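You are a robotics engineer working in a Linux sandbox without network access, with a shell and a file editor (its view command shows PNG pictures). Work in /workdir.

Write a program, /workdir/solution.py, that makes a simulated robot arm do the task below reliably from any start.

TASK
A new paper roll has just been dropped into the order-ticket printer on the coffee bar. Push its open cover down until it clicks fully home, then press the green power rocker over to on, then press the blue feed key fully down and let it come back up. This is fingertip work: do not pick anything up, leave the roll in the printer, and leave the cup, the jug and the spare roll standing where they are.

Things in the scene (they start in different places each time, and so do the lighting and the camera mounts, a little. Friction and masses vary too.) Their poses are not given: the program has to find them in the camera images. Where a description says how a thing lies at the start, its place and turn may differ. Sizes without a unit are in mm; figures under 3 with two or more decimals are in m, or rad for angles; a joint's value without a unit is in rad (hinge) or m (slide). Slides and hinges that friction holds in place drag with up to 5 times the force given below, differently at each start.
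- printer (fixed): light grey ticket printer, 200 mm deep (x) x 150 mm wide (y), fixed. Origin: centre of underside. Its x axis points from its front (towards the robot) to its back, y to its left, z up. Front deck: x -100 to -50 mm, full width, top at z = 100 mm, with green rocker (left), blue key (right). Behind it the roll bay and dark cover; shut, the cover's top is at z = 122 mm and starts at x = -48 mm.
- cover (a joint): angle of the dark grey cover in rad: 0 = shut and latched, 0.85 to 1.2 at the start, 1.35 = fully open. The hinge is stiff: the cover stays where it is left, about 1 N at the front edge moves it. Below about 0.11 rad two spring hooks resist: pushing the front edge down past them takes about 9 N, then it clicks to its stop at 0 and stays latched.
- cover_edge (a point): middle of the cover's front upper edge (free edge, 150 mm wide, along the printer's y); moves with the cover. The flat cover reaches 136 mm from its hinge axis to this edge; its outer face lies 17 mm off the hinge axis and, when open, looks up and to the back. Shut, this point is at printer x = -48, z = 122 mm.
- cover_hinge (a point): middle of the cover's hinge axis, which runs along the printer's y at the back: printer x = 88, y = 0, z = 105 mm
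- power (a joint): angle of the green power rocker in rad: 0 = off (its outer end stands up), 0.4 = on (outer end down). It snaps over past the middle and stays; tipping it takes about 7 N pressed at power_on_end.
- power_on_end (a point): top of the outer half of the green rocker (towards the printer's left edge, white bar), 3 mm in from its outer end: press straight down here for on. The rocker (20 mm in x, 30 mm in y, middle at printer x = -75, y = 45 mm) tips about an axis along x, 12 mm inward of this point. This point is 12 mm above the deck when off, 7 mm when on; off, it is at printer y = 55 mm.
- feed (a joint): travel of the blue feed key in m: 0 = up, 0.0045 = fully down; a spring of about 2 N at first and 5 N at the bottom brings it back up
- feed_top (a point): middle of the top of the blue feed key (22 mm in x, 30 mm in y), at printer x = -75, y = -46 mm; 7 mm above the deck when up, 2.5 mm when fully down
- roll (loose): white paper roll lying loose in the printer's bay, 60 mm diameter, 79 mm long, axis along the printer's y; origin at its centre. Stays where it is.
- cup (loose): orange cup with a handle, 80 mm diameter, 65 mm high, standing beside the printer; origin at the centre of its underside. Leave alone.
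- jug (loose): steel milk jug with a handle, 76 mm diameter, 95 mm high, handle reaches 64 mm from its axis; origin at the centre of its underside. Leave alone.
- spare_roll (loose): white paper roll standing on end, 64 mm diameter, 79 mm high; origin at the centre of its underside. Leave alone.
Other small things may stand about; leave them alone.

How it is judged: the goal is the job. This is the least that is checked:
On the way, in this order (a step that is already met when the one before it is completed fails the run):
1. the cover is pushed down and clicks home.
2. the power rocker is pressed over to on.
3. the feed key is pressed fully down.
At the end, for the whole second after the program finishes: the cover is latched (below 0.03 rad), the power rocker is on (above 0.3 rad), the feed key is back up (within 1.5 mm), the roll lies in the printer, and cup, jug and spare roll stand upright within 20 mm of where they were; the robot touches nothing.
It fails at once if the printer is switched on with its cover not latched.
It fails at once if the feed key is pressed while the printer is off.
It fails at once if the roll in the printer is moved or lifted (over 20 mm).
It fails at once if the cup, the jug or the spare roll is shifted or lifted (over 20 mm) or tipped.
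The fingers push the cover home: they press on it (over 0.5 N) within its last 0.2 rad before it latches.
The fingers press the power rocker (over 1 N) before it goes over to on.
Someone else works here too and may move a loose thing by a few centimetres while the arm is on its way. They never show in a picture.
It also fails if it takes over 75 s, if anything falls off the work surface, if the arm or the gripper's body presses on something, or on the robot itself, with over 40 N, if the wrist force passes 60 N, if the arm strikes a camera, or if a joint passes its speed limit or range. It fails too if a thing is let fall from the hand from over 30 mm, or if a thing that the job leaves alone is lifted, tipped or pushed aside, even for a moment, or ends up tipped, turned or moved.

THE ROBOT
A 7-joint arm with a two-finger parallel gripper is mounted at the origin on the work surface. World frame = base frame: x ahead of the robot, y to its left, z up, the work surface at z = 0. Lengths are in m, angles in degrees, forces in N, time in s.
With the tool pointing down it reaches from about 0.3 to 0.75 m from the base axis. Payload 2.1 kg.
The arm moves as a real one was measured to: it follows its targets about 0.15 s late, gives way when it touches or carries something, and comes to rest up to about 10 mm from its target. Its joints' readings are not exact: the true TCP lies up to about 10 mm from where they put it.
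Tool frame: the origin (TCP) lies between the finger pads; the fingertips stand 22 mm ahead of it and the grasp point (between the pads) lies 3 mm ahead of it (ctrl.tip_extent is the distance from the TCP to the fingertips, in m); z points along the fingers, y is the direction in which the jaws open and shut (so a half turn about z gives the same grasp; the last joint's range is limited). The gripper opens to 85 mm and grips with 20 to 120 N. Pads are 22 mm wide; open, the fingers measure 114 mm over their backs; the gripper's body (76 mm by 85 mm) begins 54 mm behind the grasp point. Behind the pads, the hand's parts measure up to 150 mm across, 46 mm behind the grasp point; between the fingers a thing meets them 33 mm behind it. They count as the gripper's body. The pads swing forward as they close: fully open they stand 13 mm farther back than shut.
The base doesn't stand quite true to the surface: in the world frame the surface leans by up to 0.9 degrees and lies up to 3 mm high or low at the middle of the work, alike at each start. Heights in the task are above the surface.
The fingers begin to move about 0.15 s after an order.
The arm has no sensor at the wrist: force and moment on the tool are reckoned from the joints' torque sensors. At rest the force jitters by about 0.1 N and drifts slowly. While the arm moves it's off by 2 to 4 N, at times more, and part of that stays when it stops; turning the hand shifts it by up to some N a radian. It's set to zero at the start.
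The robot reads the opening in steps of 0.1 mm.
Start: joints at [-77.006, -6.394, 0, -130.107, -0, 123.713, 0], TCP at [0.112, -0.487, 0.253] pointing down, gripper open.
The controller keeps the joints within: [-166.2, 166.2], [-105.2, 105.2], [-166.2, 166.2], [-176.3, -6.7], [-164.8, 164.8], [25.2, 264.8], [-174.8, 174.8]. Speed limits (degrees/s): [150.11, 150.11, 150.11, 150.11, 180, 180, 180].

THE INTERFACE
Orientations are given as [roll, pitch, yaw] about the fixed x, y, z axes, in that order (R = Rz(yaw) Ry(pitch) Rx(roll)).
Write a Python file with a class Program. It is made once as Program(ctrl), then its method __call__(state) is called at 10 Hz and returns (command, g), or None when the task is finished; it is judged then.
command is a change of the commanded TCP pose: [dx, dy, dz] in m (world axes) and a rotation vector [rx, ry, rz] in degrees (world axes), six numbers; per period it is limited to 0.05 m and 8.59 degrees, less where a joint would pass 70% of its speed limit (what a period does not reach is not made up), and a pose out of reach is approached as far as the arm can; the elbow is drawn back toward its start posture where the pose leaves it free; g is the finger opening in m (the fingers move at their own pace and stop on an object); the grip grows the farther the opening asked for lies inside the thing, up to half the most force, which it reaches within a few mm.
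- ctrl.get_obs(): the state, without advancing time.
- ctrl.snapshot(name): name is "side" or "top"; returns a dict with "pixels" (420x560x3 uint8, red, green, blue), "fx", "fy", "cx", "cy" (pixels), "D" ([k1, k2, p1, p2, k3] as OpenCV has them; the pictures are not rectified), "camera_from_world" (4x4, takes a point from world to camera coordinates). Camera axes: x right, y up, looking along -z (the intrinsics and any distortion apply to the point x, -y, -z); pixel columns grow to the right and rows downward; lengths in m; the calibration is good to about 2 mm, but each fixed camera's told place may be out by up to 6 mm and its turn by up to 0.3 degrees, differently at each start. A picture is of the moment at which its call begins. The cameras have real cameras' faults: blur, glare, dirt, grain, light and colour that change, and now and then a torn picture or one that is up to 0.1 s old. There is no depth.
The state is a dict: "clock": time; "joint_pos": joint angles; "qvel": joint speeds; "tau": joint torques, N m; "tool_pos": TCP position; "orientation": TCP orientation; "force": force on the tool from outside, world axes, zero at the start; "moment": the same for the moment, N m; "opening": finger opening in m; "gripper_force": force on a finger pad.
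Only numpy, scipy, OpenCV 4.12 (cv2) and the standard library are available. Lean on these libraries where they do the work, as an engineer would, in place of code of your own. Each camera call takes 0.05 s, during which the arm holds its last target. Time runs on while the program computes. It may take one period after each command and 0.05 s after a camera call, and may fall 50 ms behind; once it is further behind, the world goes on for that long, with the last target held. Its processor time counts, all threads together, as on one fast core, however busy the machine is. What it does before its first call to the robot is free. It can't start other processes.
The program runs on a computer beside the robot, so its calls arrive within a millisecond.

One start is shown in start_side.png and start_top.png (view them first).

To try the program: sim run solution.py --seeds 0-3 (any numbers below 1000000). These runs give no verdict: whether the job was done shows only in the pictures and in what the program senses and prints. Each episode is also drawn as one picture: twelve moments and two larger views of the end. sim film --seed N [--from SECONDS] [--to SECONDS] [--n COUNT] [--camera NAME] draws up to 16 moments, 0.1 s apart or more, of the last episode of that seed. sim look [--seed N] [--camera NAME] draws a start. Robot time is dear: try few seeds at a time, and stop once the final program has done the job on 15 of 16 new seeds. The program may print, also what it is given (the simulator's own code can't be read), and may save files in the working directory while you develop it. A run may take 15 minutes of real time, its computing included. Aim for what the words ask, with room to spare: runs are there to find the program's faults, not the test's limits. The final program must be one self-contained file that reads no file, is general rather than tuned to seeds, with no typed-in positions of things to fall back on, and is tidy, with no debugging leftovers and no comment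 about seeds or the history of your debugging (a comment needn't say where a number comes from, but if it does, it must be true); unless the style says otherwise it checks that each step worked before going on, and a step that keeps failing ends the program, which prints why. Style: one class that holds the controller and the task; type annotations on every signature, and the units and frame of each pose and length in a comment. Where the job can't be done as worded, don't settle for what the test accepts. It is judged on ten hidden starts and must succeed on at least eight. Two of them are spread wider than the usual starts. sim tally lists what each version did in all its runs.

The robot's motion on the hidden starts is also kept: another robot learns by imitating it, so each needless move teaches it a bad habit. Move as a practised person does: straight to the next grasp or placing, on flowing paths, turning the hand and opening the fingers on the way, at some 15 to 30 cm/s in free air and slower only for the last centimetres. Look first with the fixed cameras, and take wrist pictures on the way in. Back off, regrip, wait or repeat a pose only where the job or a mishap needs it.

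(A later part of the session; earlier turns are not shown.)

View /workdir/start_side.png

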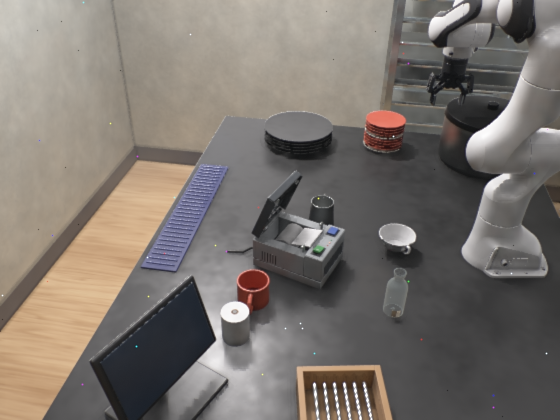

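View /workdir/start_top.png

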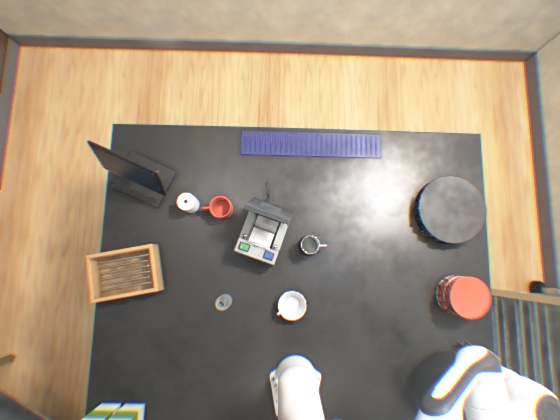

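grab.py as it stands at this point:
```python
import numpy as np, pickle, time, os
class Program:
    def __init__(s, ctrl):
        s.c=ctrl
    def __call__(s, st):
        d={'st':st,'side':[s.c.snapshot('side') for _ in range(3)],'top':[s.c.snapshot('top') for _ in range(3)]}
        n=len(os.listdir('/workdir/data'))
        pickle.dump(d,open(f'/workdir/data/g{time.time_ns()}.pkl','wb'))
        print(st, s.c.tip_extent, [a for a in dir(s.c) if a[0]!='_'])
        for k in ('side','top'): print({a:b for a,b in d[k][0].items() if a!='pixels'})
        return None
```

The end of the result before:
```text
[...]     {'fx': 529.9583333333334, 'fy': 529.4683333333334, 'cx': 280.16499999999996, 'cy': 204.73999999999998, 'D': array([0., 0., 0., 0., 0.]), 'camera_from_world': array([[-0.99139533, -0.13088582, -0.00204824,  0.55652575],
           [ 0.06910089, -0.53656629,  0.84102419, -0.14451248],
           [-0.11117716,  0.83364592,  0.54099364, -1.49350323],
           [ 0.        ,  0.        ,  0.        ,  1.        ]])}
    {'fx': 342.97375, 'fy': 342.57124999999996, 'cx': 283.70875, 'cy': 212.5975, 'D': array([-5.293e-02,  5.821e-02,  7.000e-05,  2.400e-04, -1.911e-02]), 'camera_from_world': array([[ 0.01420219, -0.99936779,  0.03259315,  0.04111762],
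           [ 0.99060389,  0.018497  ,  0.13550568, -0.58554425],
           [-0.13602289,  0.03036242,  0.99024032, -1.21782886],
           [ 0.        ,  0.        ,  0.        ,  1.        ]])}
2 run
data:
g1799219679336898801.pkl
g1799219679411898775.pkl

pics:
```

```bash
cd /workdir; sim run grab.py --seeds 2-15 | grep -c ran; for s in 20 21; do sim look --seed $s; done; ls data pics; sim tally
cat > view.py <<'E'
import pickle,glob,cv2,numpy as np
fs=sorted(glob.glob('data/g*.pkl'))
for cam in ('side','top'):
    ims=[pickle.load(open(f,'rb'))[cam][0]['pixels'][:,:,::-1] for f in fs]
    g=np.vstack([np.hstack(ims[i*4:i*4+4]) for i in range(4)])
    cv2.imwrite(f'pics/all_{cam}.png',g)
E
python view.py
```

View /workdir/pics/all_side.png

View /workdir/pics/all_top.png

```text
14
picture: /workdir/pics/look_1.png
picture: /workdir/pics/look_2.png
data:
g1799219679336898801.pkl
g1799219679411898775.pkl
g1799219692704628433.pkl
g1799219692824061338.pkl
g1799219693000920675.pkl
g1799219693190343400.pkl
g1799219699127900057.pkl
g1799219699233573182.pkl
g1799219699517107535.pkl
g1799219699656494575.pkl
g1799219705297245930.pkl
g1799219706083646892.pkl
g1799219706228939706.pkl
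g1799219706441280778.pkl
g1799219711079048335.pkl
g1799219711774174062.pkl

pics:
look_1.png
look_2.png
version 1, grab.py: 16 runs, on seeds 0-15; peak wrist force 0 N, highest fall 0 mm, largest shift of a thing to be left alone 0 mm
The program as it stands hasn't run.
```

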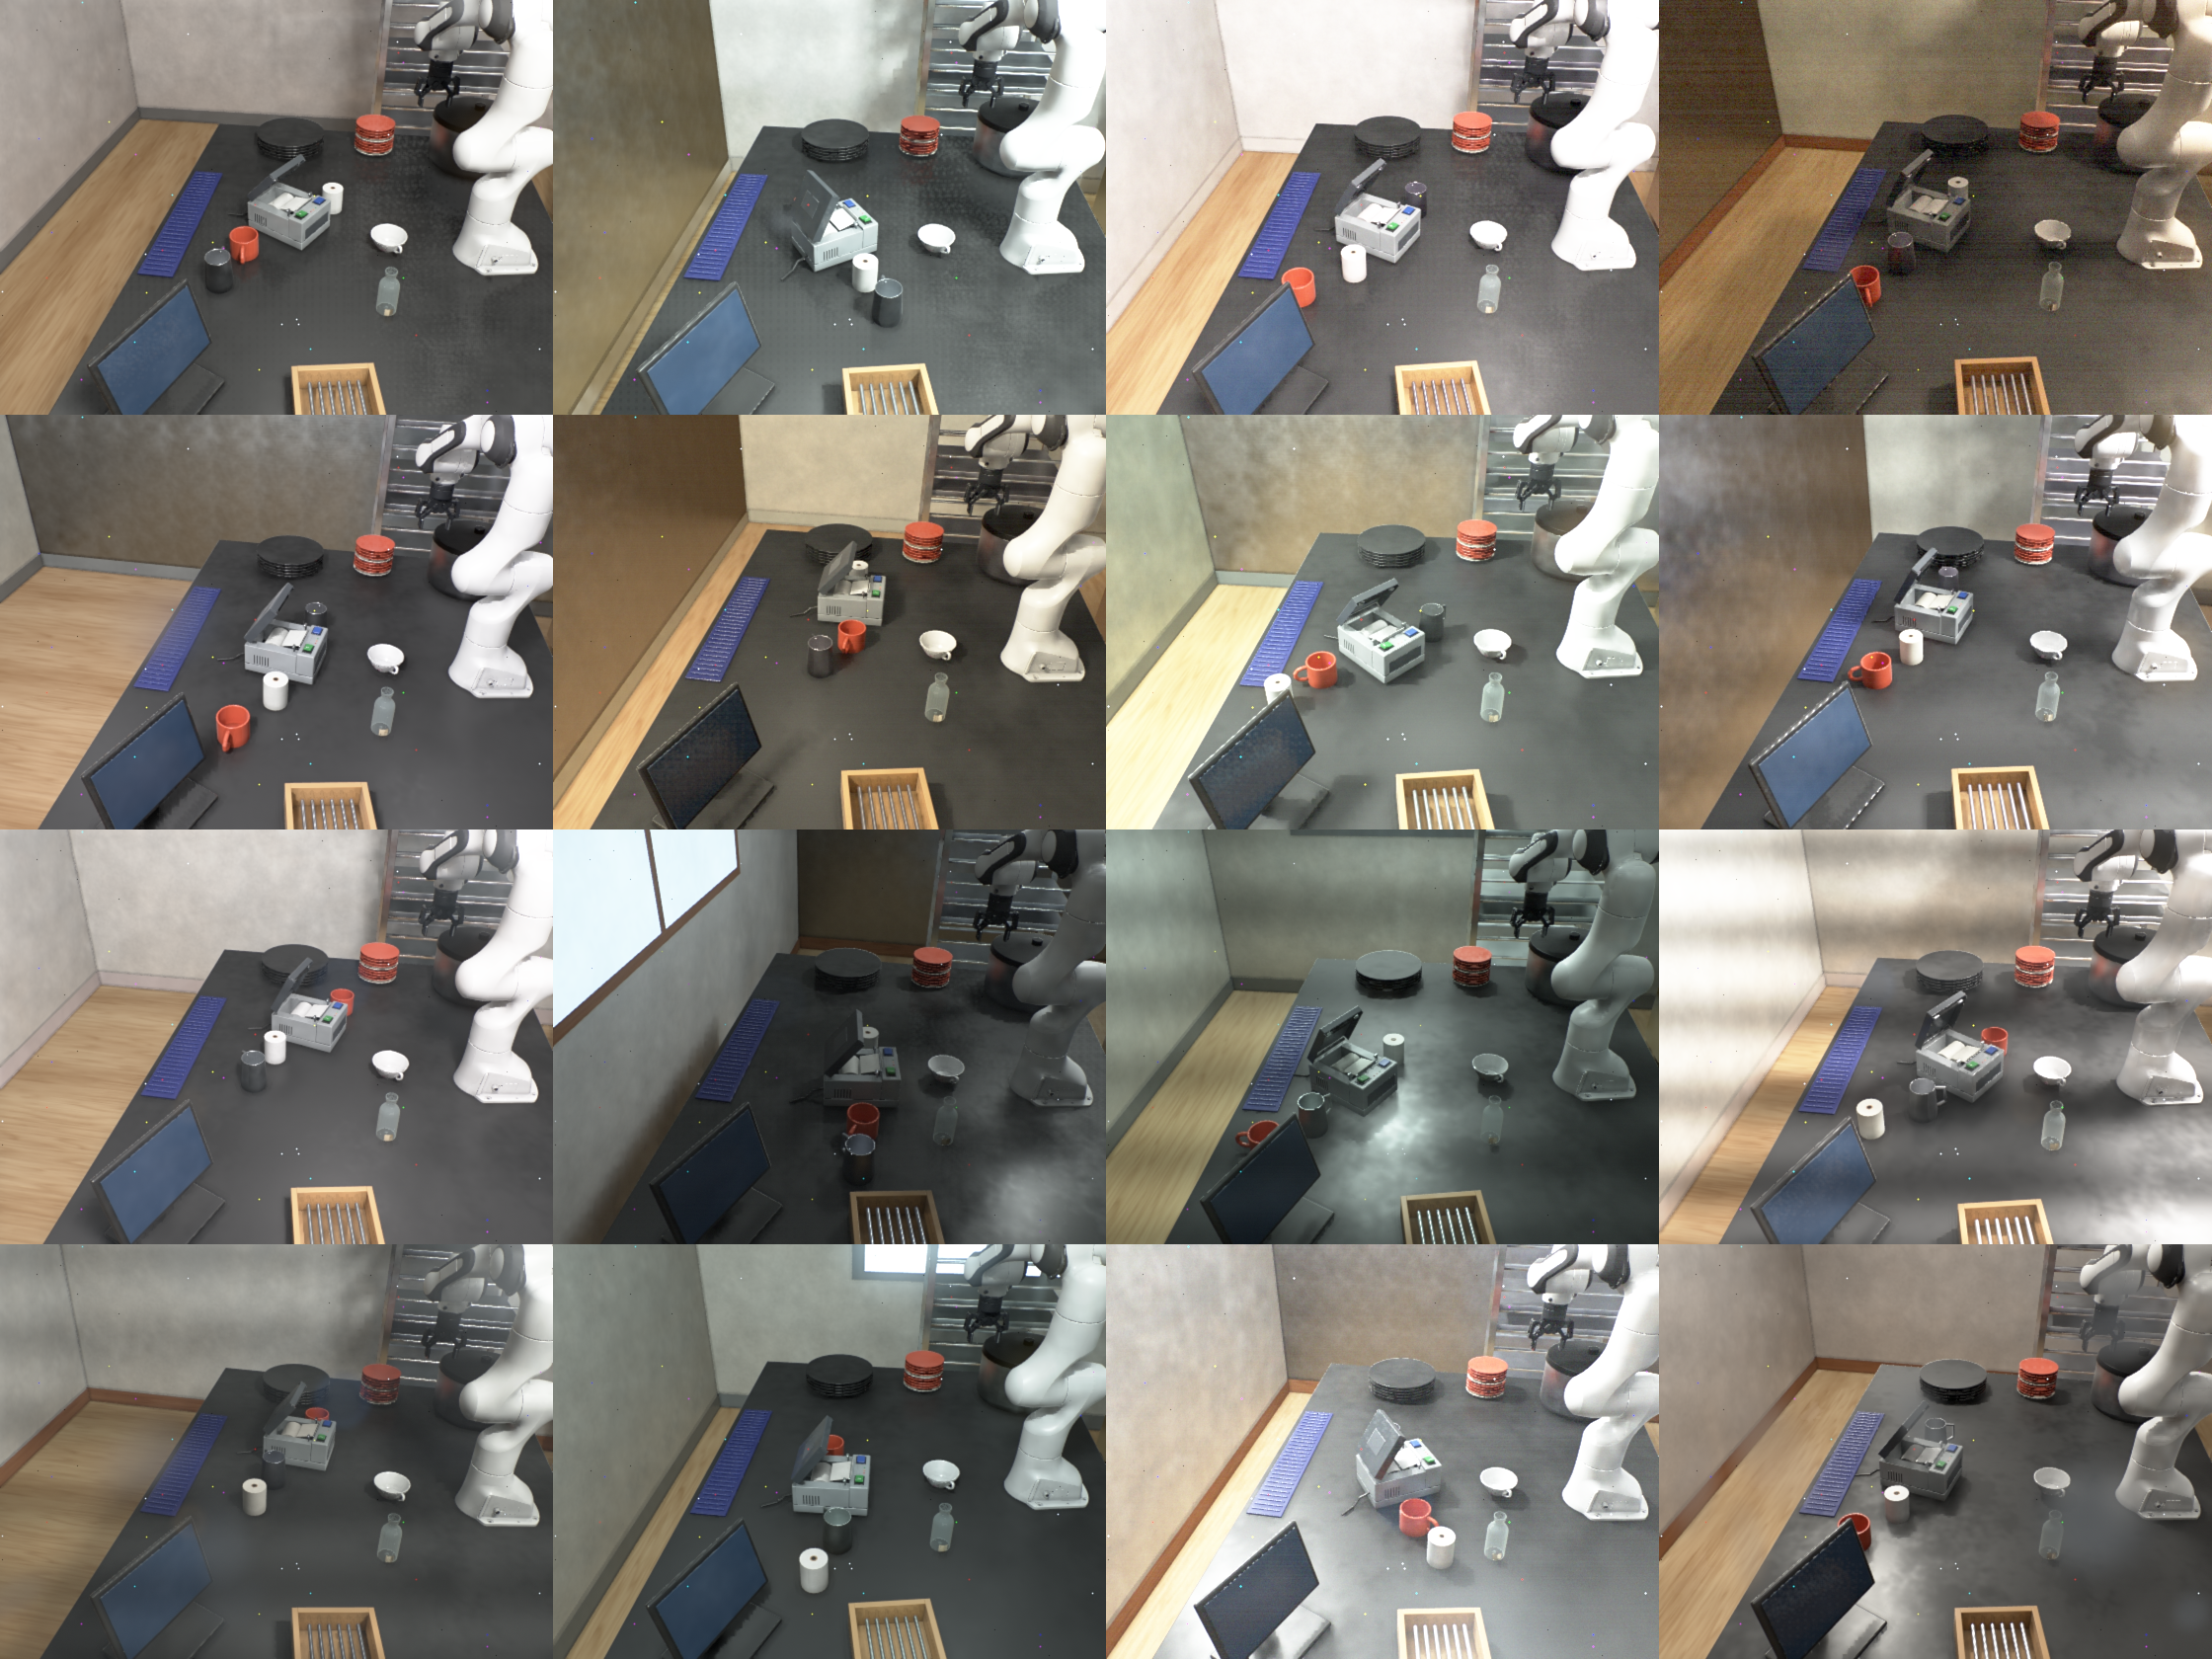

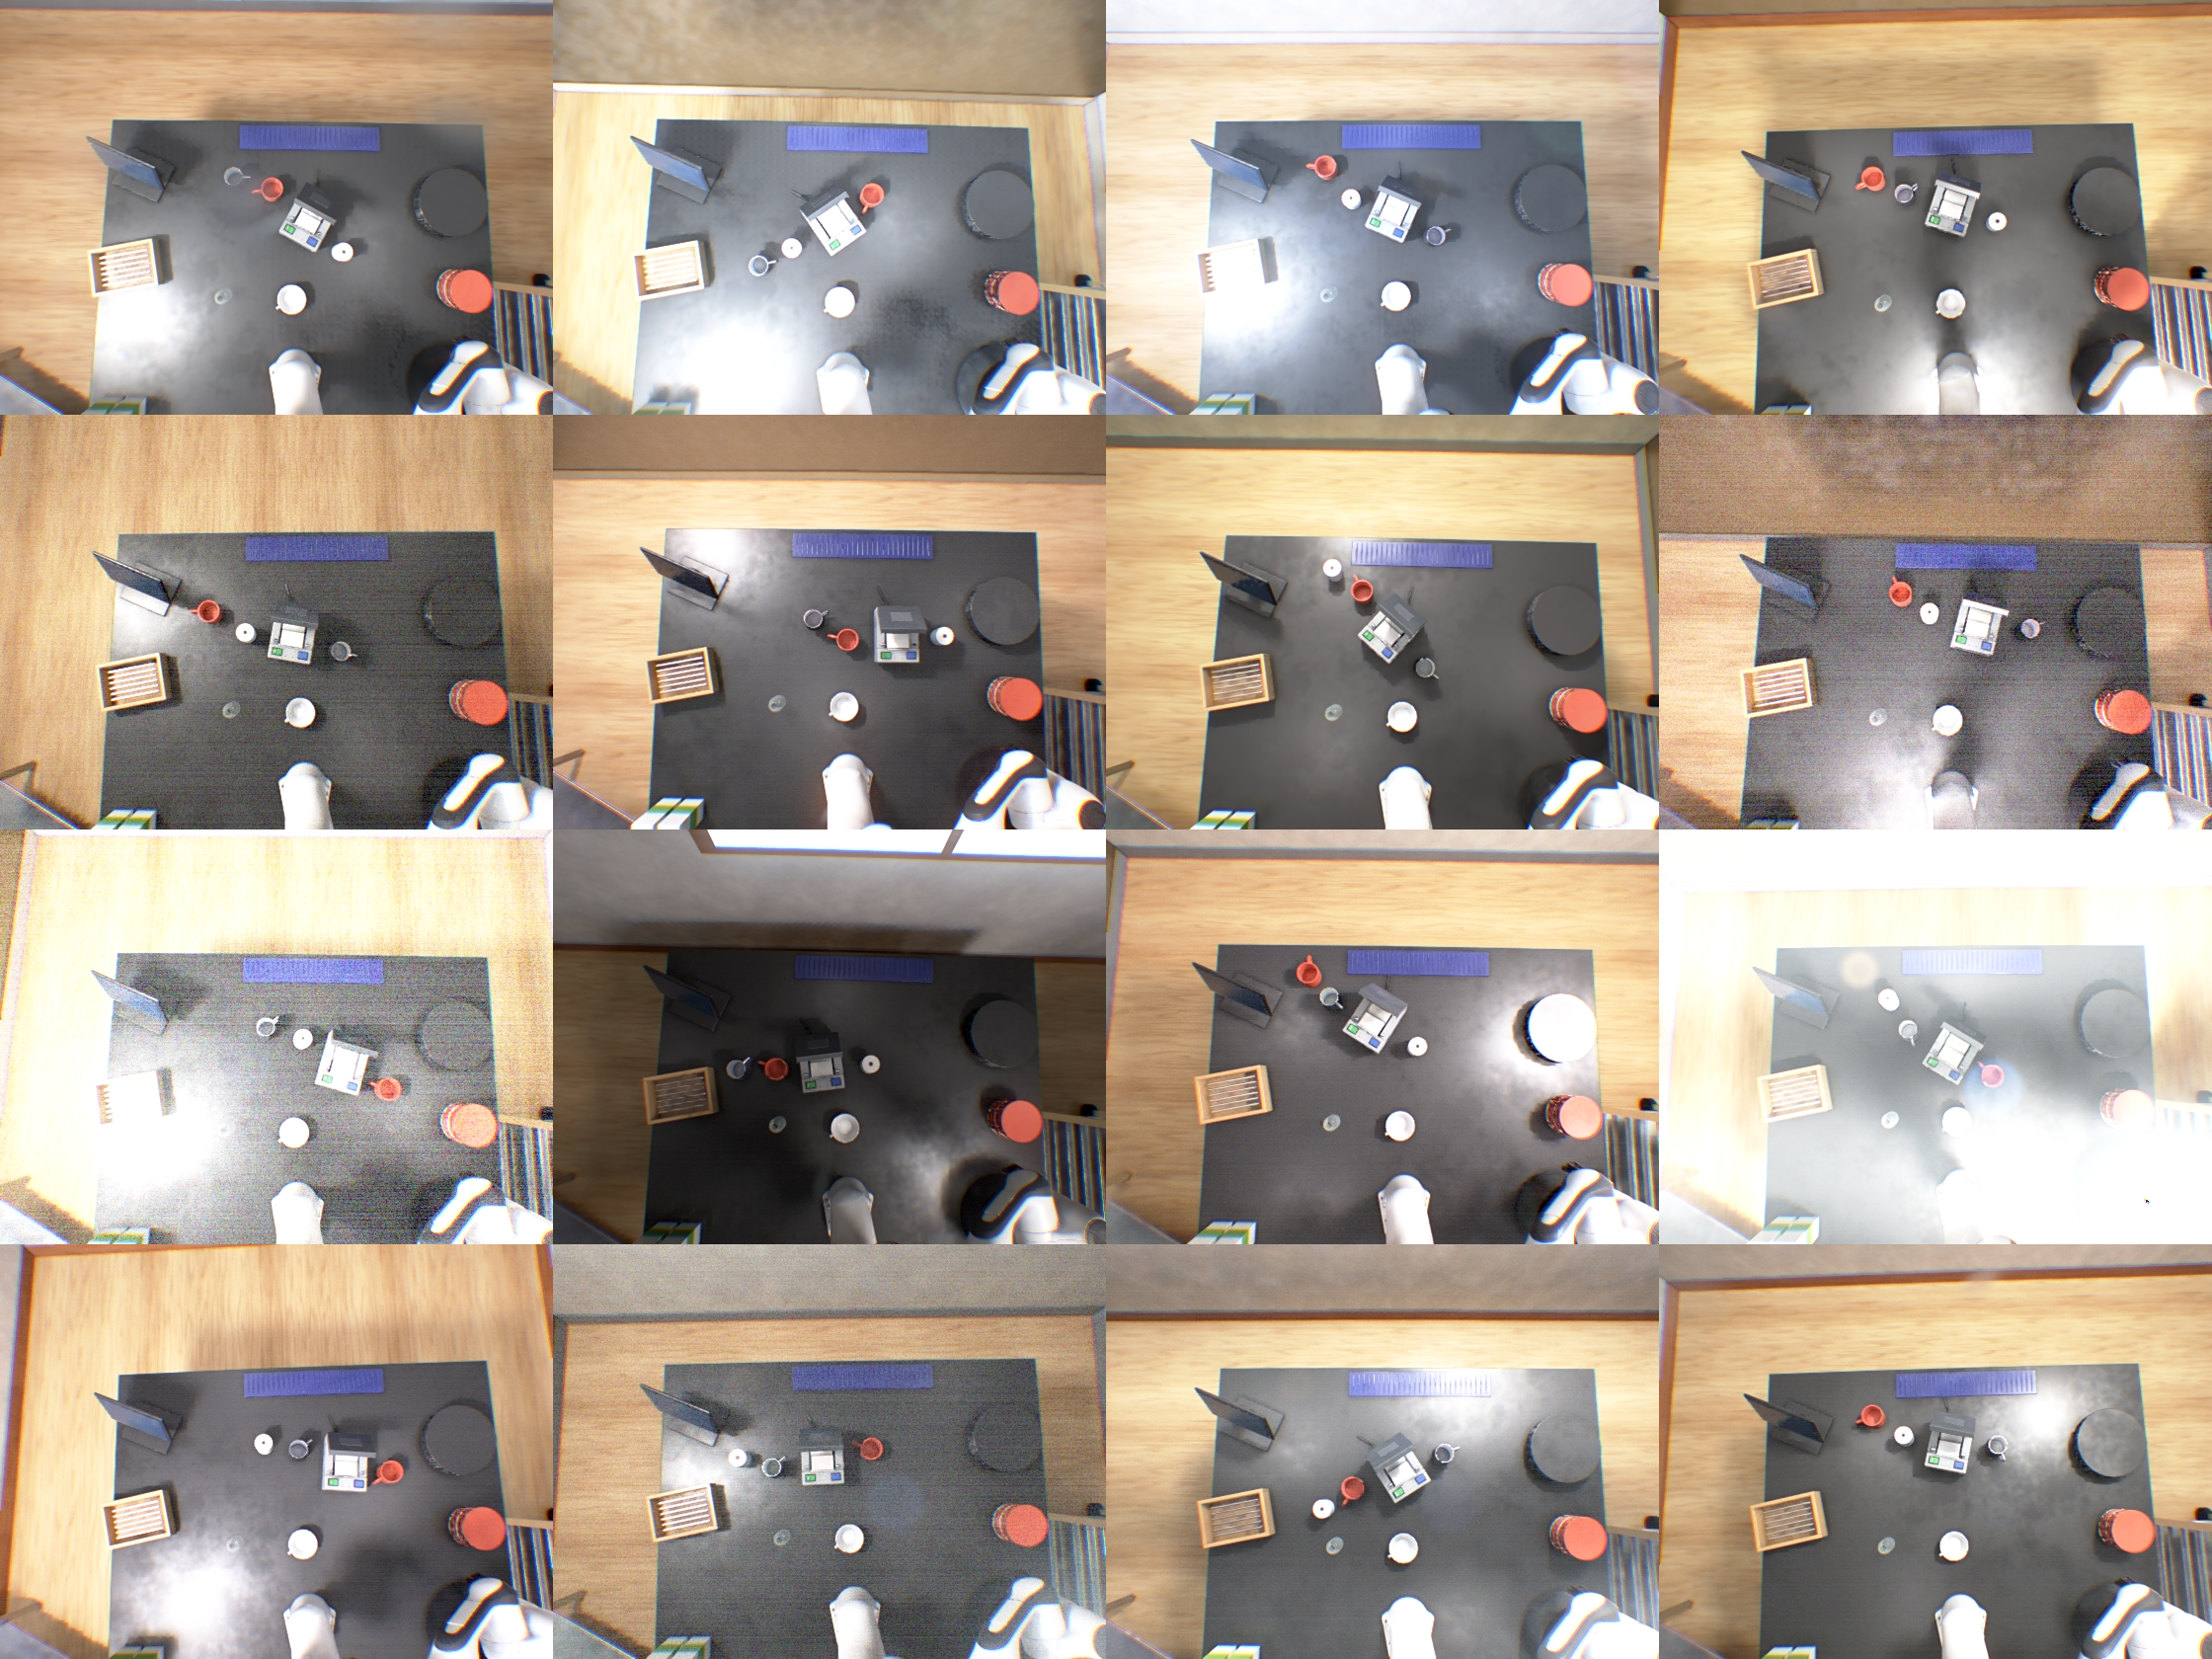

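```bash
cd /workdir; cat > crop.py <<'E'
import pickle,glob,cv2,numpy as np
fs=sorted(glob.glob('data/g*.pkl'))
def proj(c,P):
    T=c['camera_from_world'];p=(T[:3,:3]@np.atleast_2d(P).T).T+T[:3,3];p=p*[1,-1,-1]
    K=np.array([[c['fx'],0,c['cx']],[0,c['fy'],c['cy']],[0,0,1]])
    return cv2.projectPoints(p,np.zeros(3),np.zeros(3),K,c['D'])[0][:,0]
for cam in ('side','top'):
    ims=[]
    for f in fs:
        d=pickle.load(open(f,'rb'))[cam]
        im=np.median([x['pixels'] for x in d],0).astype(np.uint8)[:,:,::-1]
        u,v=proj(d[0],[.55,-.03,.12])[0].astype(int)
        r=75 if cam=='side' else 60
        ims.append(cv2.resize(im[v-r:v+r,u-r:u+r],(500,500),interpolation=cv2.INTER_CUBIC))
    T=d[0]['camera_from_world'];print(np.linalg.inv(T)[:3,3])
    cv2.imwrite(f'pics/crop_{cam}.png',np.vstack([np.hstack(ims[i*4:i*4+4]) for i in range(4)]))
E
python crop.py
```

View /workdir/pics/crop_side.png

View /workdir/pics/crop_top.png

```text
[0.39928755 1.24624542 0.9300814 ]
[0.44347027 0.05673932 1.31139331]
```

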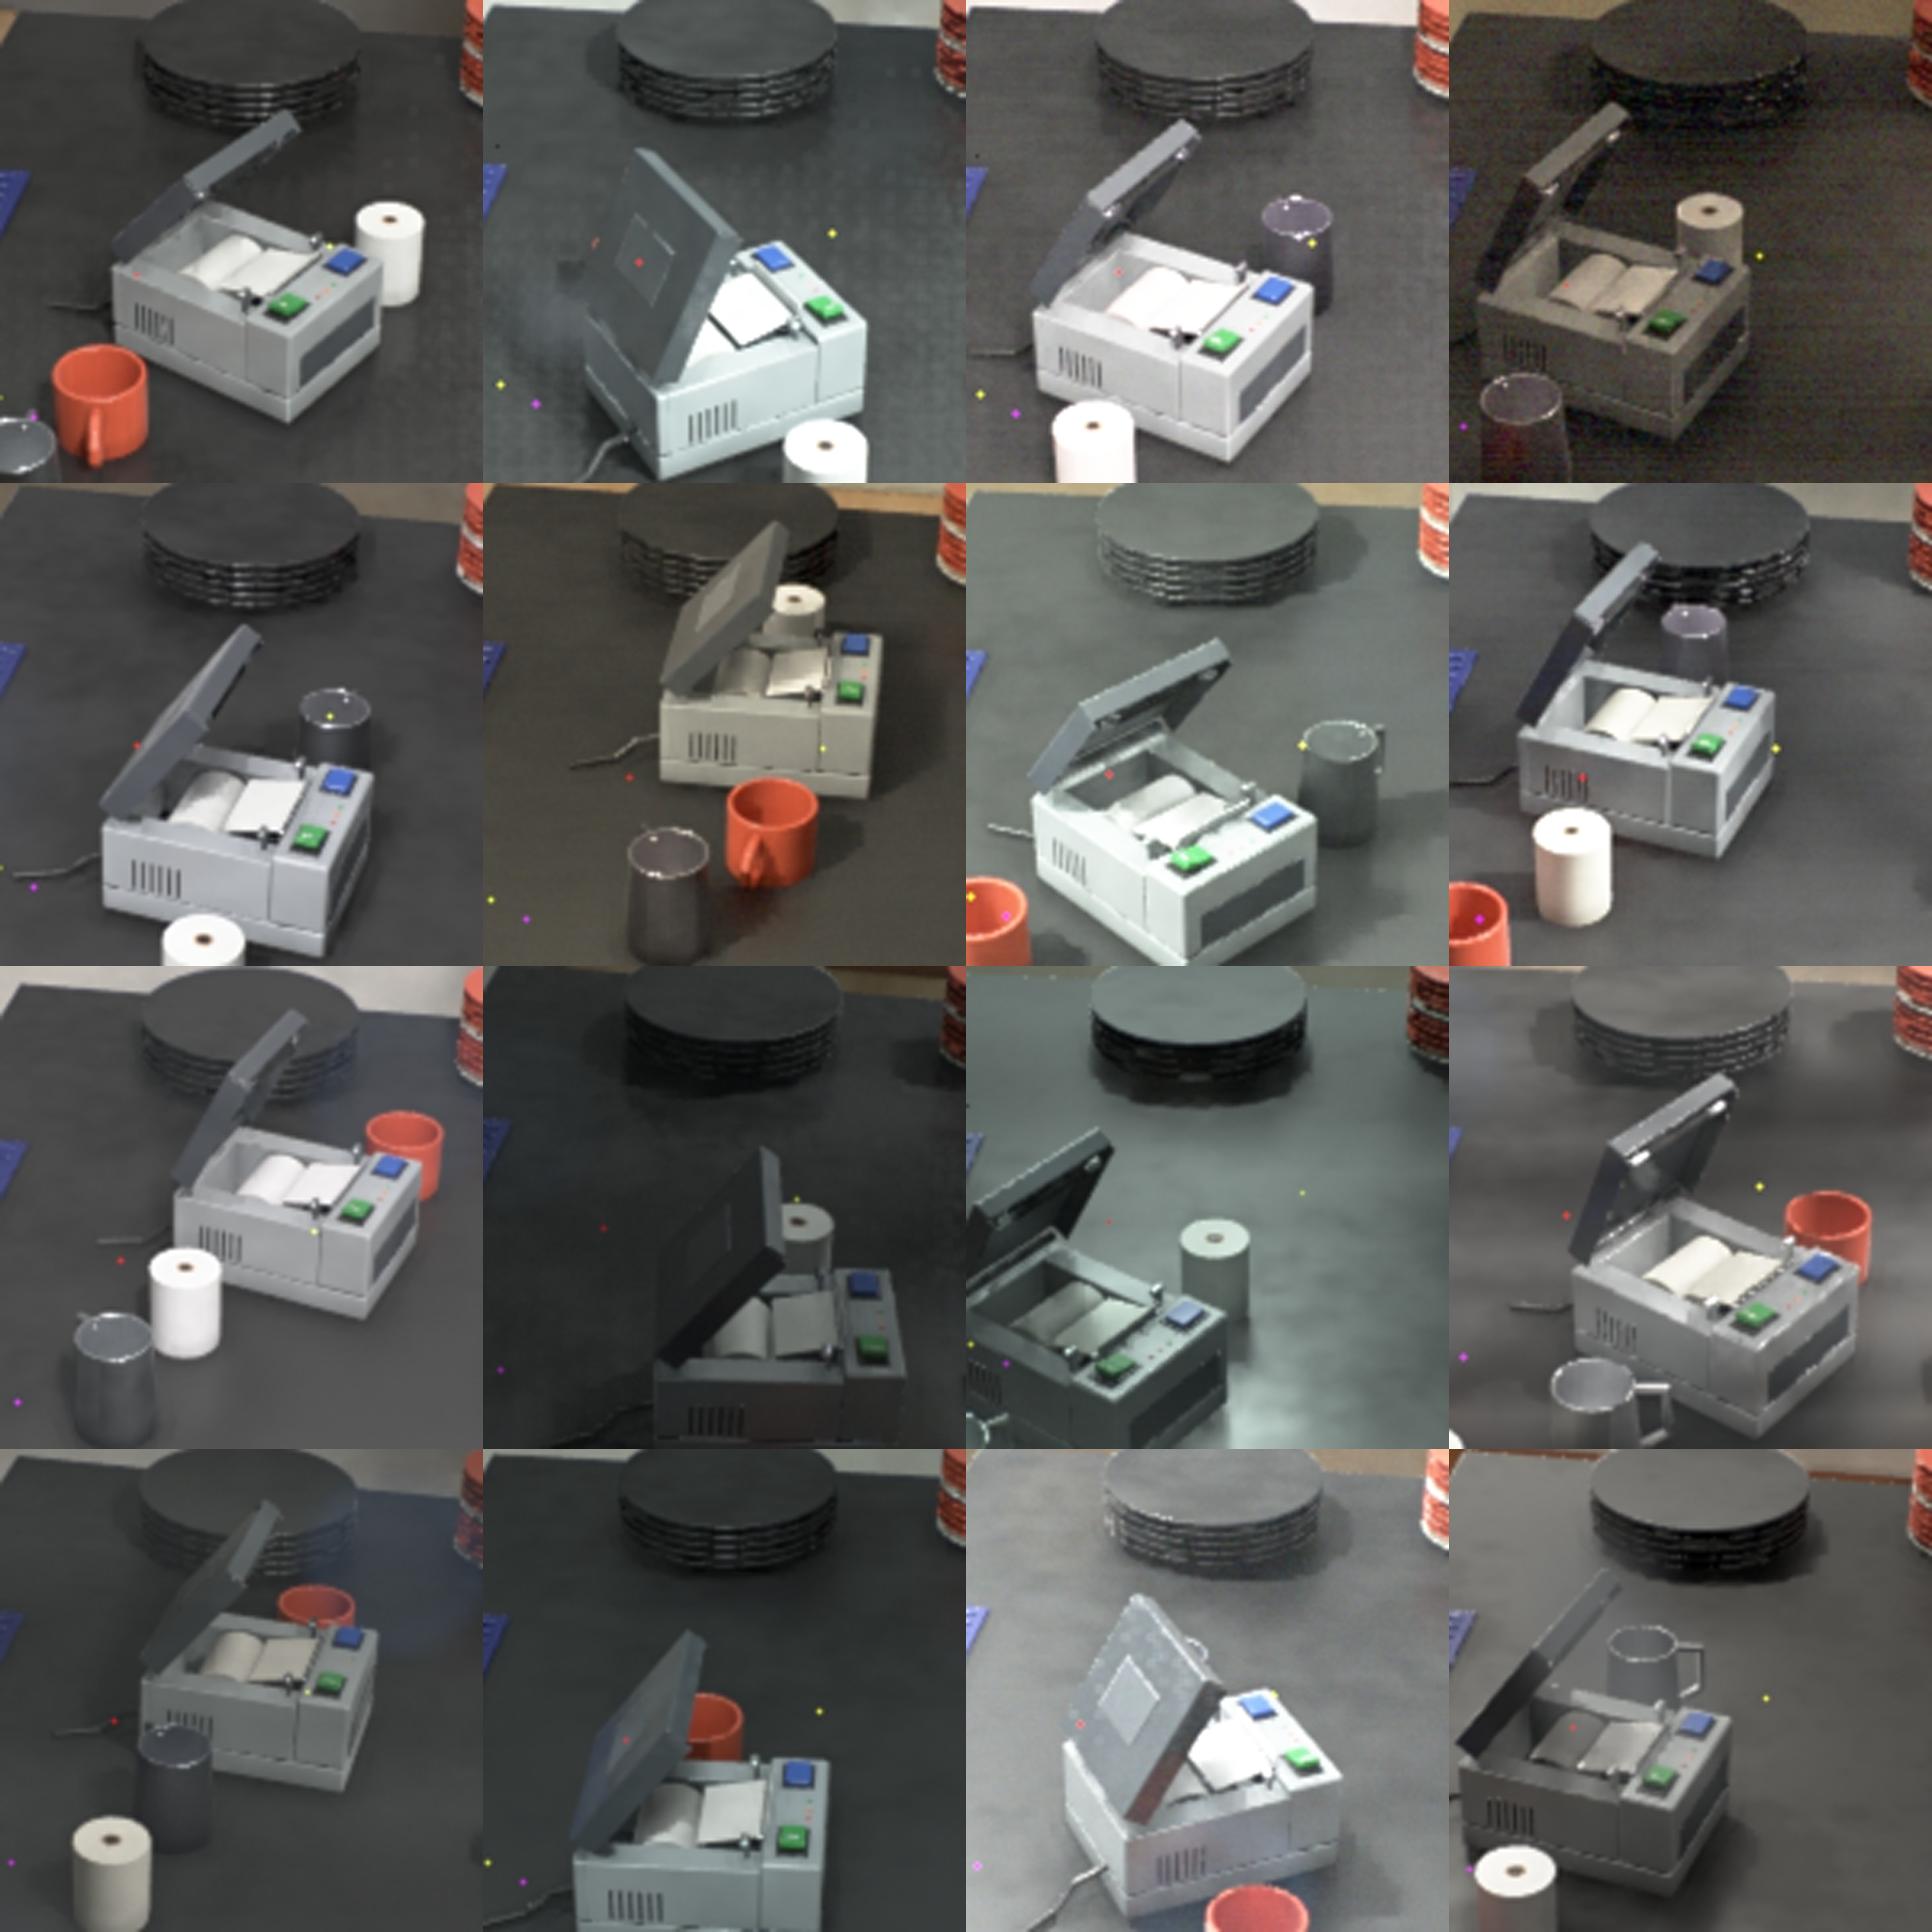

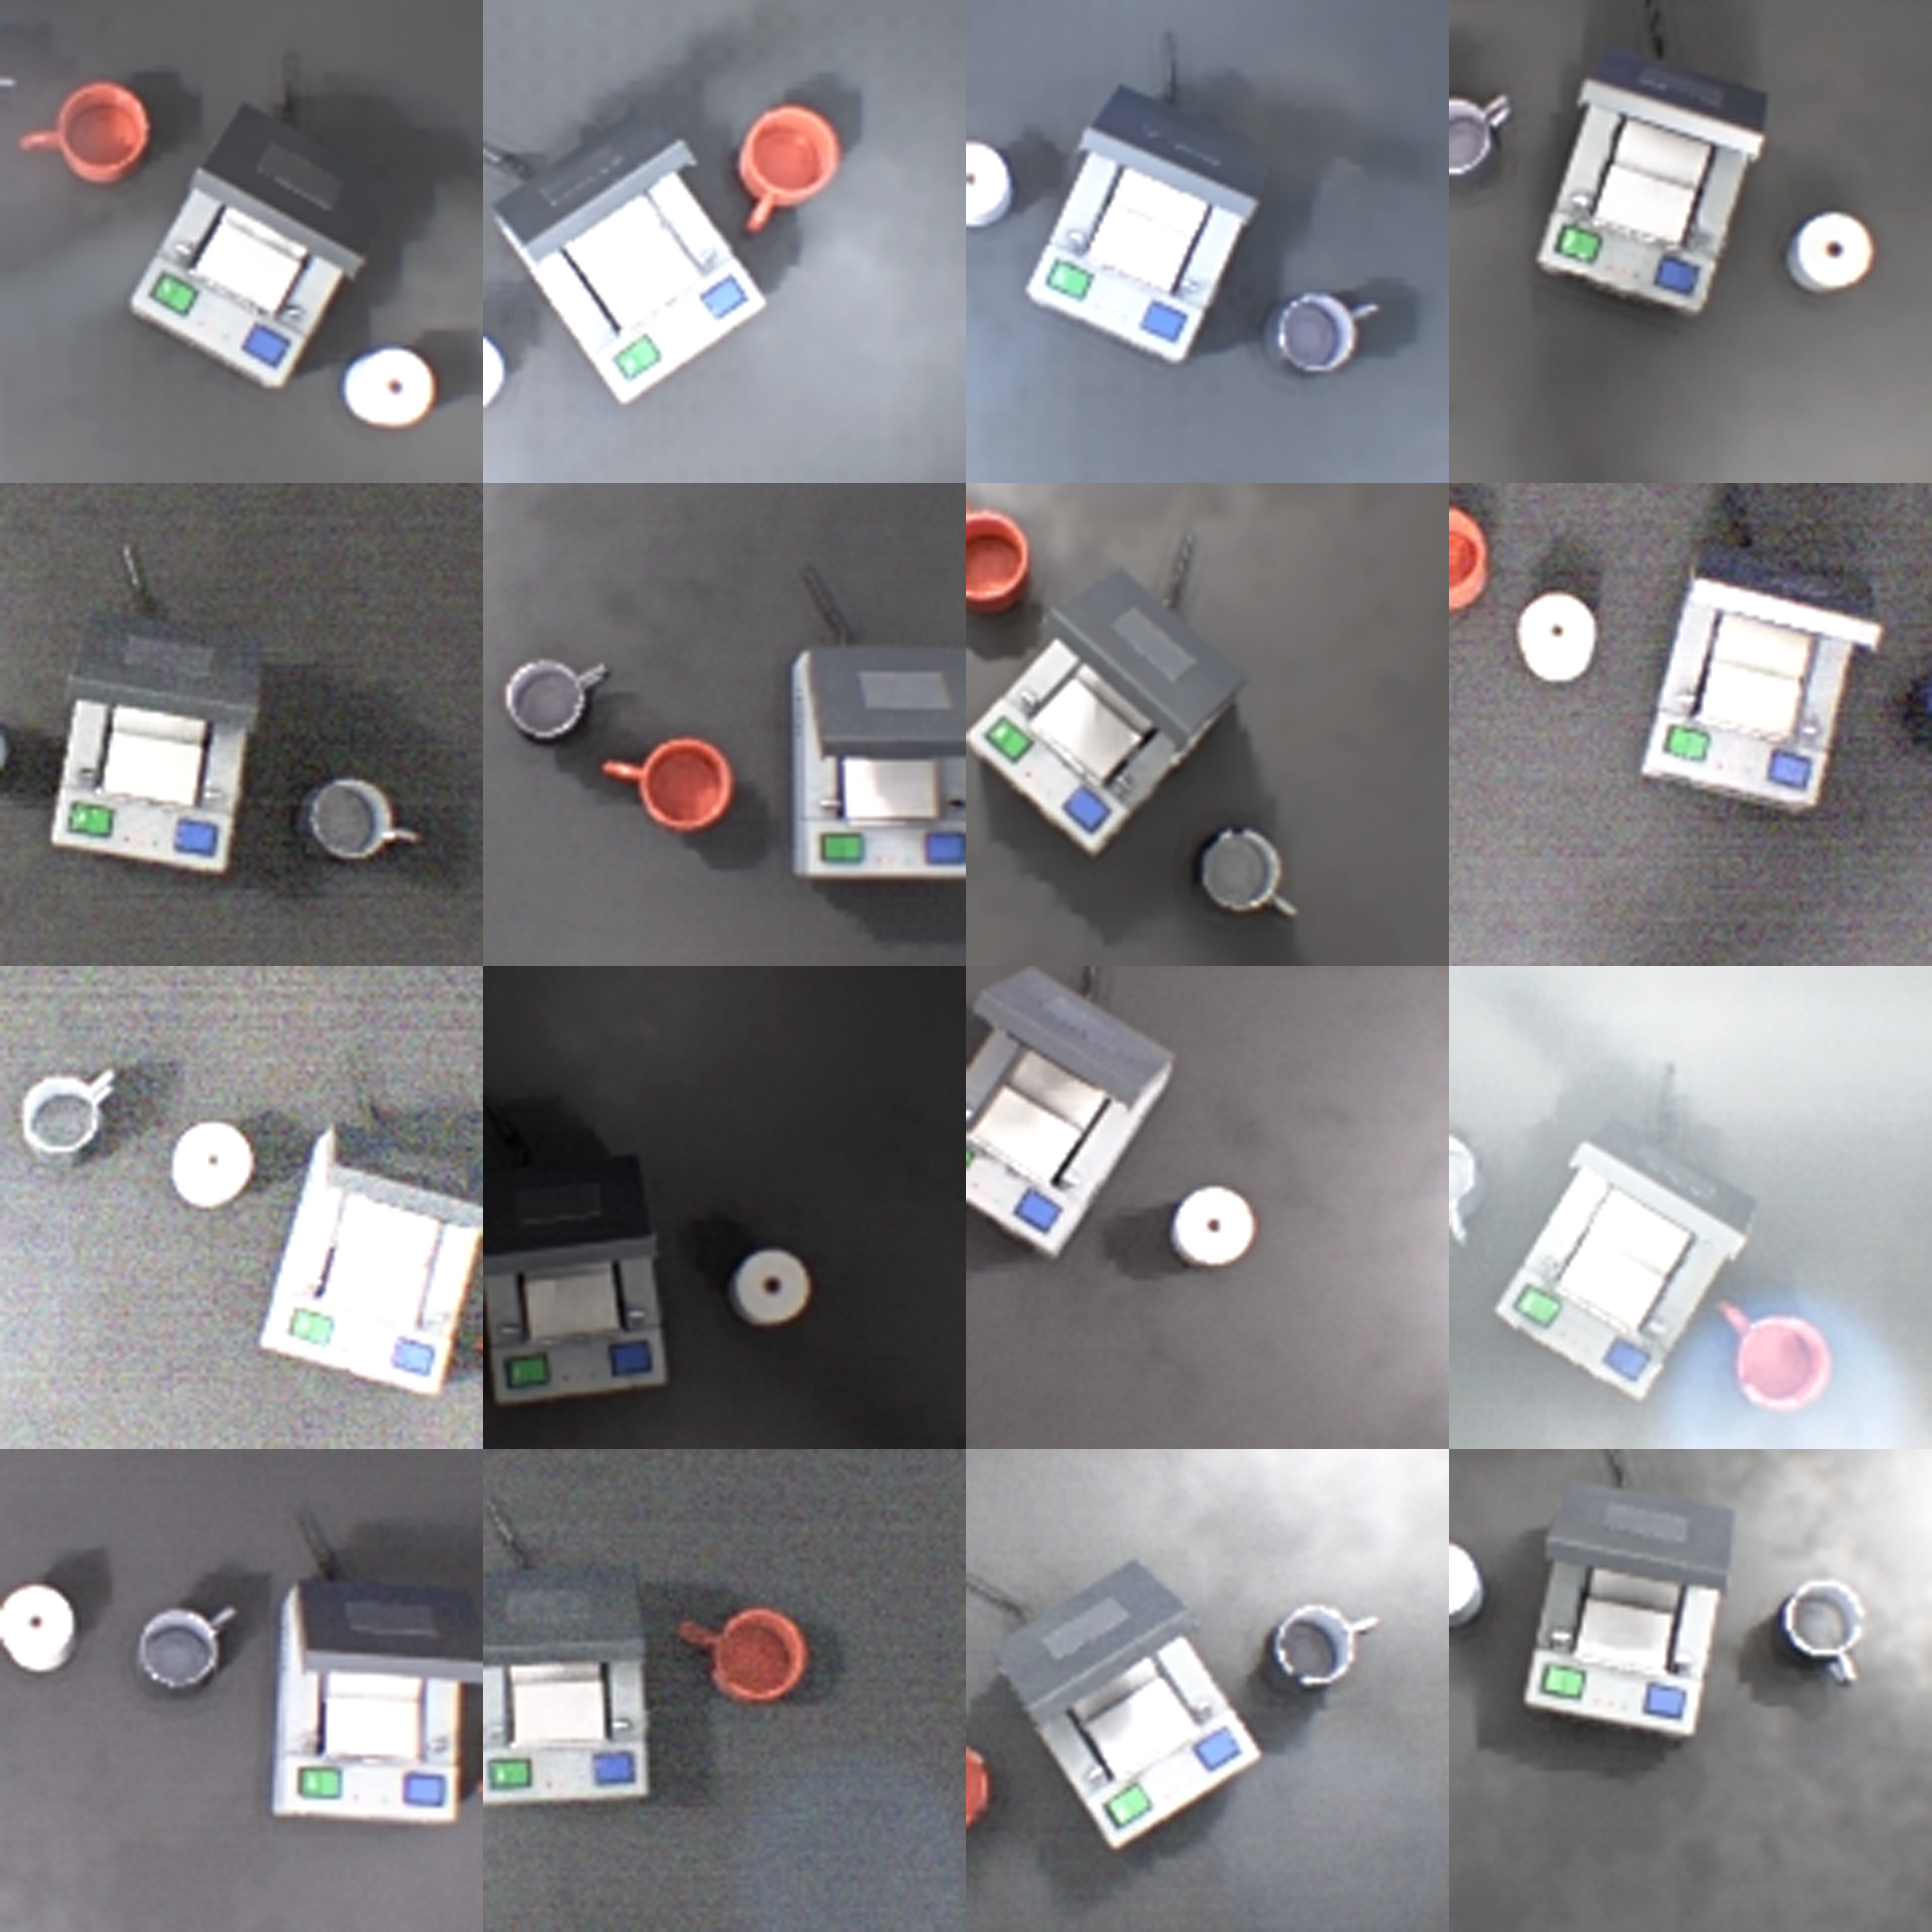

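```bash
cd /workdir; cat > per.py <<'E'
import pickle,glob,cv2,numpy as np,time
from scipy import ndimage as ni
def proj(c,P):
    P=np.asarray(P,float);sh=P.shape[:-1]
    T=c['camera_from_world'];p=(P.reshape(-1,3)@T[:3,:3].T+T[:3,3])*[1,-1,-1]
    x,y=p[:,0]/p[:,2],p[:,1]/p[:,2];k1,k2,p1,p2,k3=c['D'];r=x*x+y*y;g=1+r*(k1+r*(k2+r*k3))
    return np.stack([c['fx']*(x*g+2*p1*x*y+p2*(r+2*x*x))+c['cx'],c['fy']*(y*g+p1*(r+2*y*y)+2*p2*x*y)+c['cy']],-1).reshape(*sh,2)
def samp(c,im,P):
    return cv2.remap(im,proj(c,P).astype(np.float32),None,cv2.INTER_LINEAR,borderMode=cv2.BORDER_REPLICATE)
def chroma(im):
    r,g,b=cv2.split(im)
    return g-np.maximum(r,b)*0.5-(r+b)/4, b-(r+g)/2
def Rz(a): return np.array([[np.cos(a),-np.sin(a),0],[np.sin(a),np.cos(a),0],[0,0,1]])
S=.003
X,Y=np.meshgrid(np.arange(.2,.8,S),np.arange(-.5,.5,S),indexing='ij')
G=np.stack([X,Y,np.full_like(X,.107)],-1)
def coarse(cs):
    maps=[]
    for c in cs:
        m=[]
        for ch in chroma(samp(c,c['im'],G)):
            inner=cv2.GaussianBlur(ch,(0,0),2)
            ring=cv2.morphologyEx(inner,cv2.MORPH_TOPHAT,np.ones((15,15)))
            m.append(cv2.dilate(ring,np.ones((5,5))))
        maps.append(m)
    best=[]
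    for a in np.radians(np.arange(-80,81,4)):
        d=np.array([np.sin(a),-np.cos(a)])*.091/S
        M=np.float32([[1,0,-d[1]],[0,1,-d[0]]])
        s=sum(np.sqrt(np.minimum(g,cv2.warpAffine(b,M,b.shape[::-1]))) for g,b in maps)
        s=cv2.GaussianBlur(s,(0,0),1.5)
        i=np.unravel_index(s.argmax(),s.shape);best.append((s[i],a,G[i]))
    s,a,g=max(best,key=lambda t:t[0])
    return s,a,g
def blob(c,k,p,a):
    u=np.arange(-.03,.0301,.001);U,V=np.meshgrid(u,u,indexing='ij')
    L=np.stack([U,V,0*U],-1)@Rz(a).T
    for it in range(2):
        ch=chroma(samp(c,c['im'],p+L))[k]
        ch=ch-np.median(ch)
        sm=cv2.blur(ch,(27,19));peak=sm[15:-15,15:-15].max()
        w=np.clip(ch/peak-.3,0,.4)
        lab,n=ni.label(w>0);i=np.unravel_index(sm[15:-15,15:-15].argmax(),(31,31))
        w=w*(lab==lab[i[0]+15,i[1]+15])
        p=p+(w[...,None]*L).sum((0,1))/w.sum()
    return p,peak,w.sum()/.4
def cover_score(c,o,a,ths):
    g=c['im'].mean(2);out=[]
    g=np.log(g+20)
    t=np.linspace(.08,.92,25)[:,None]
    cam=np.linalg.inv(c['camera_from_world'])[:3,3]
    for th in ths:
        def P(r,h,y): return o+Rz(a)@np.array([.088-r*np.cos(th)+h*np.sin(th),y,.105+r*np.sin(th)+h*np.cos(th)])
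        E=[(P(.136,.017,-.075),P(.136,.017,.075)),(P(.136,-.003,-.075),P(.136,-.003,.075)),(P(.03,.017,.075),P(.136,.017,.075)),(P(.03,-.003,.075),P(.136,-.003,.075)),(P(.03,.017,-.075),P(.136,.017,-.075))]
        s=[]
        for A,B in E:
            uv=proj(c,A+(B-A)*t);d=uv[-1]-uv[0];n=np.array([-d[1],d[0]])/np.linalg.norm(d)
            v=cv2.remap(g,np.stack([uv+n,uv-n]).astype(np.float32),None,cv2.INTER_LINEAR)
            s.append(np.sqrt(abs(np.median(v[0]-v[1]))))
        out.append(s)
    return np.array(out)
if __name__=='__main__':
  tiles=[]
  import matplotlib
  for f in sorted(glob.glob('data/g*.pkl')):
    d=pickle.load(open(f,'rb'));cs=[]
    t0=time.time()
    for k in('top','side'):
        c=dict(d[k][0]);c['im']=np.median([x['pixels'] for x in d[k]],0).astype(np.float32);cs.append(c)
    s,a,g=coarse(cs);r=[];txt=''
    for c in cs:
        pg,k1,a1=blob(c,0,np.array([g[0],g[1],.108]),a);pb,k2,a2=blob(c,1,np.array([*(g+Rz(a)@[0,-.091,0])[:2],.106]),a)
        dd=pg-pb;yaw=np.arctan2(-dd[0],dd[1]);m=(pg+pb)/2
        o=m-Rz(yaw)@[-.075,-.0005,0];o[2]=0
        ths=np.arange(.75,1.36,.01);sc=cover_score(c,o,yaw,ths).sum(1)
        r.append((m,yaw,o));txt+=f' | pk {k1:3.0f} {k2:3.0f} ar {a1:3.0f} {a2:3.0f} L {np.hypot(*dd[:2])*1e3:.1f} th {ths[sc.argmax()]:.2f}'
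    print(f'{s:.1f}',r[0][2][:2].round(3),f'{np.degrees(r[0][1]):.1f} dyaw {np.degrees(r[1][1]-r[0][1]):.1f}',((r[1][0]-r[0][0])[:2]*1e3).round(1),txt,f'{time.time()-t0:.2f}')
E
sed -i '/import matplotlib/d' per.py; python per.py; python -c "import matplotlib"
```

```text
15.2 [ 0.551 -0.047] -29.0 dyaw 1.0 [-1.8  9.5]  | pk  60  82 ar 638 766 L 90.5 th 0.88 | pk  55  81 ar 695 780 L 89.7 th 0.88 0.14
14.8 [0.543 0.053] 35.1 dyaw -0.1 [ 0.9 -5.9]  | pk  43  58 ar 668 856 L 89.7 th 1.12 | pk  71  97 ar 660 763 L 90.7 th 1.11 0.13
15.6 [0.572 0.02 ] -24.5 dyaw 1.0 [3.1 2.8]  | pk  46  86 ar 584 816 L 88.6 th 1.05 | pk  69 102 ar 660 793 L 89.9 th 1.05 0.13
13.9 [0.612 0.003] -19.8 dyaw 0.5 [1.9 4. ]  | pk  58  70 ar 671 726 L 89.5 th 1.10 | pk  35  46 ar 644 731 L 89.2 th 1.09 0.13
15.6 [0.54  0.044] -9.8 dyaw 0.5 [2.  4.6]  | pk  64  86 ar 650 755 L 90.6 th 0.99 | pk  58  86 ar 644 736 L 91.1 th 0.97 0.14
14.8 [ 0.521 -0.177] 0.1 dyaw 0.7 [ 2.8 -4.7]  | pk  58  76 ar 597 803 L 91.9 th 0.84 | pk  51  63 ar 663 815 L 94.3 th 0.85 0.13
16.4 [0.566 0.061] -40.3 dyaw 0.1 [5.2 4.3]  | pk  63  82 ar 642 721 L 89.7 th 0.80 | pk  68  83 ar 698 768 L 89.7 th 0.94 0.12
15.7 [ 0.602 -0.085] -13.3 dyaw 0.4 [-1.1 -2.2]  | pk  64  72 ar 637 787 L 91.6 th 1.08 | pk  57  86 ar 675 763 L 90.7 th 1.09 0.11
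12.6 [ 0.514 -0.153] -16.0 dyaw 0.8 [-2.3 19. ]  | pk  35  54 ar 696 881 L 91.9 th 1.13 | pk  50  76 ar 651 741 L 88.6 th 0.98 0.11
10.6 [0.49  0.107] 7.9 dyaw 0.3 [-1.5 -9.3]  | pk  32  43 ar 620 724 L 89.2 th 0.92 | pk  22  32 ar 581 709 L 91.3 th 0.90 0.11
13.4 [0.637 0.118] -31.7 dyaw 0.7 [ 5.6 -7.6]  | pk  67  89 ar 673 730 L 89.1 th 1.08 | pk  24  27 ar 573 730 L 90.0 th 1.07 0.12
12.8 [0.508 0.028] -31.6 dyaw 0.7 [16.7 -2.1]  | pk  40  53 ar 663 751 L 89.8 th 1.18 | pk  46  62 ar 639 739 L 89.4 th 1.20 0.12
13.5 [ 0.541 -0.145] -6.0 dyaw 0.6 [6.5 5.1]  | pk  59  79 ar 625 862 L 91.1 th 0.95 | pk  32  48 ar 632 740 L 90.1 th 0.92 0.13
13.9 [0.56  0.117] 1.6 dyaw 0.4 [-8.3 -5.9]  | pk  53  77 ar 614 704 L 90.0 th 0.95 | pk  48  67 ar 629 713 L 92.1 th 0.94 0.13
14.3 [0.543 0.043] 31.8 dyaw 0.1 [ 7.2 -4.1]  | pk  48  72 ar 680 835 L 88.9 th 0.87 | pk  52  69 ar 606 739 L 89.8 th 0.96 0.14
13.1 [0.63  0.023] -12.7 dyaw -0.1 [-2.3 -0.8]  | pk  55  74 ar 702 772 L 90.3 th 0.83 | pk  30  47 ar 568 694 L 90.0 th 0.94 0.13
Traceback (most recent call last):
  File "<string>", line 1, in <module>
    import matplotlib
ModuleNotFoundError: No module named 'matplotlib'
```

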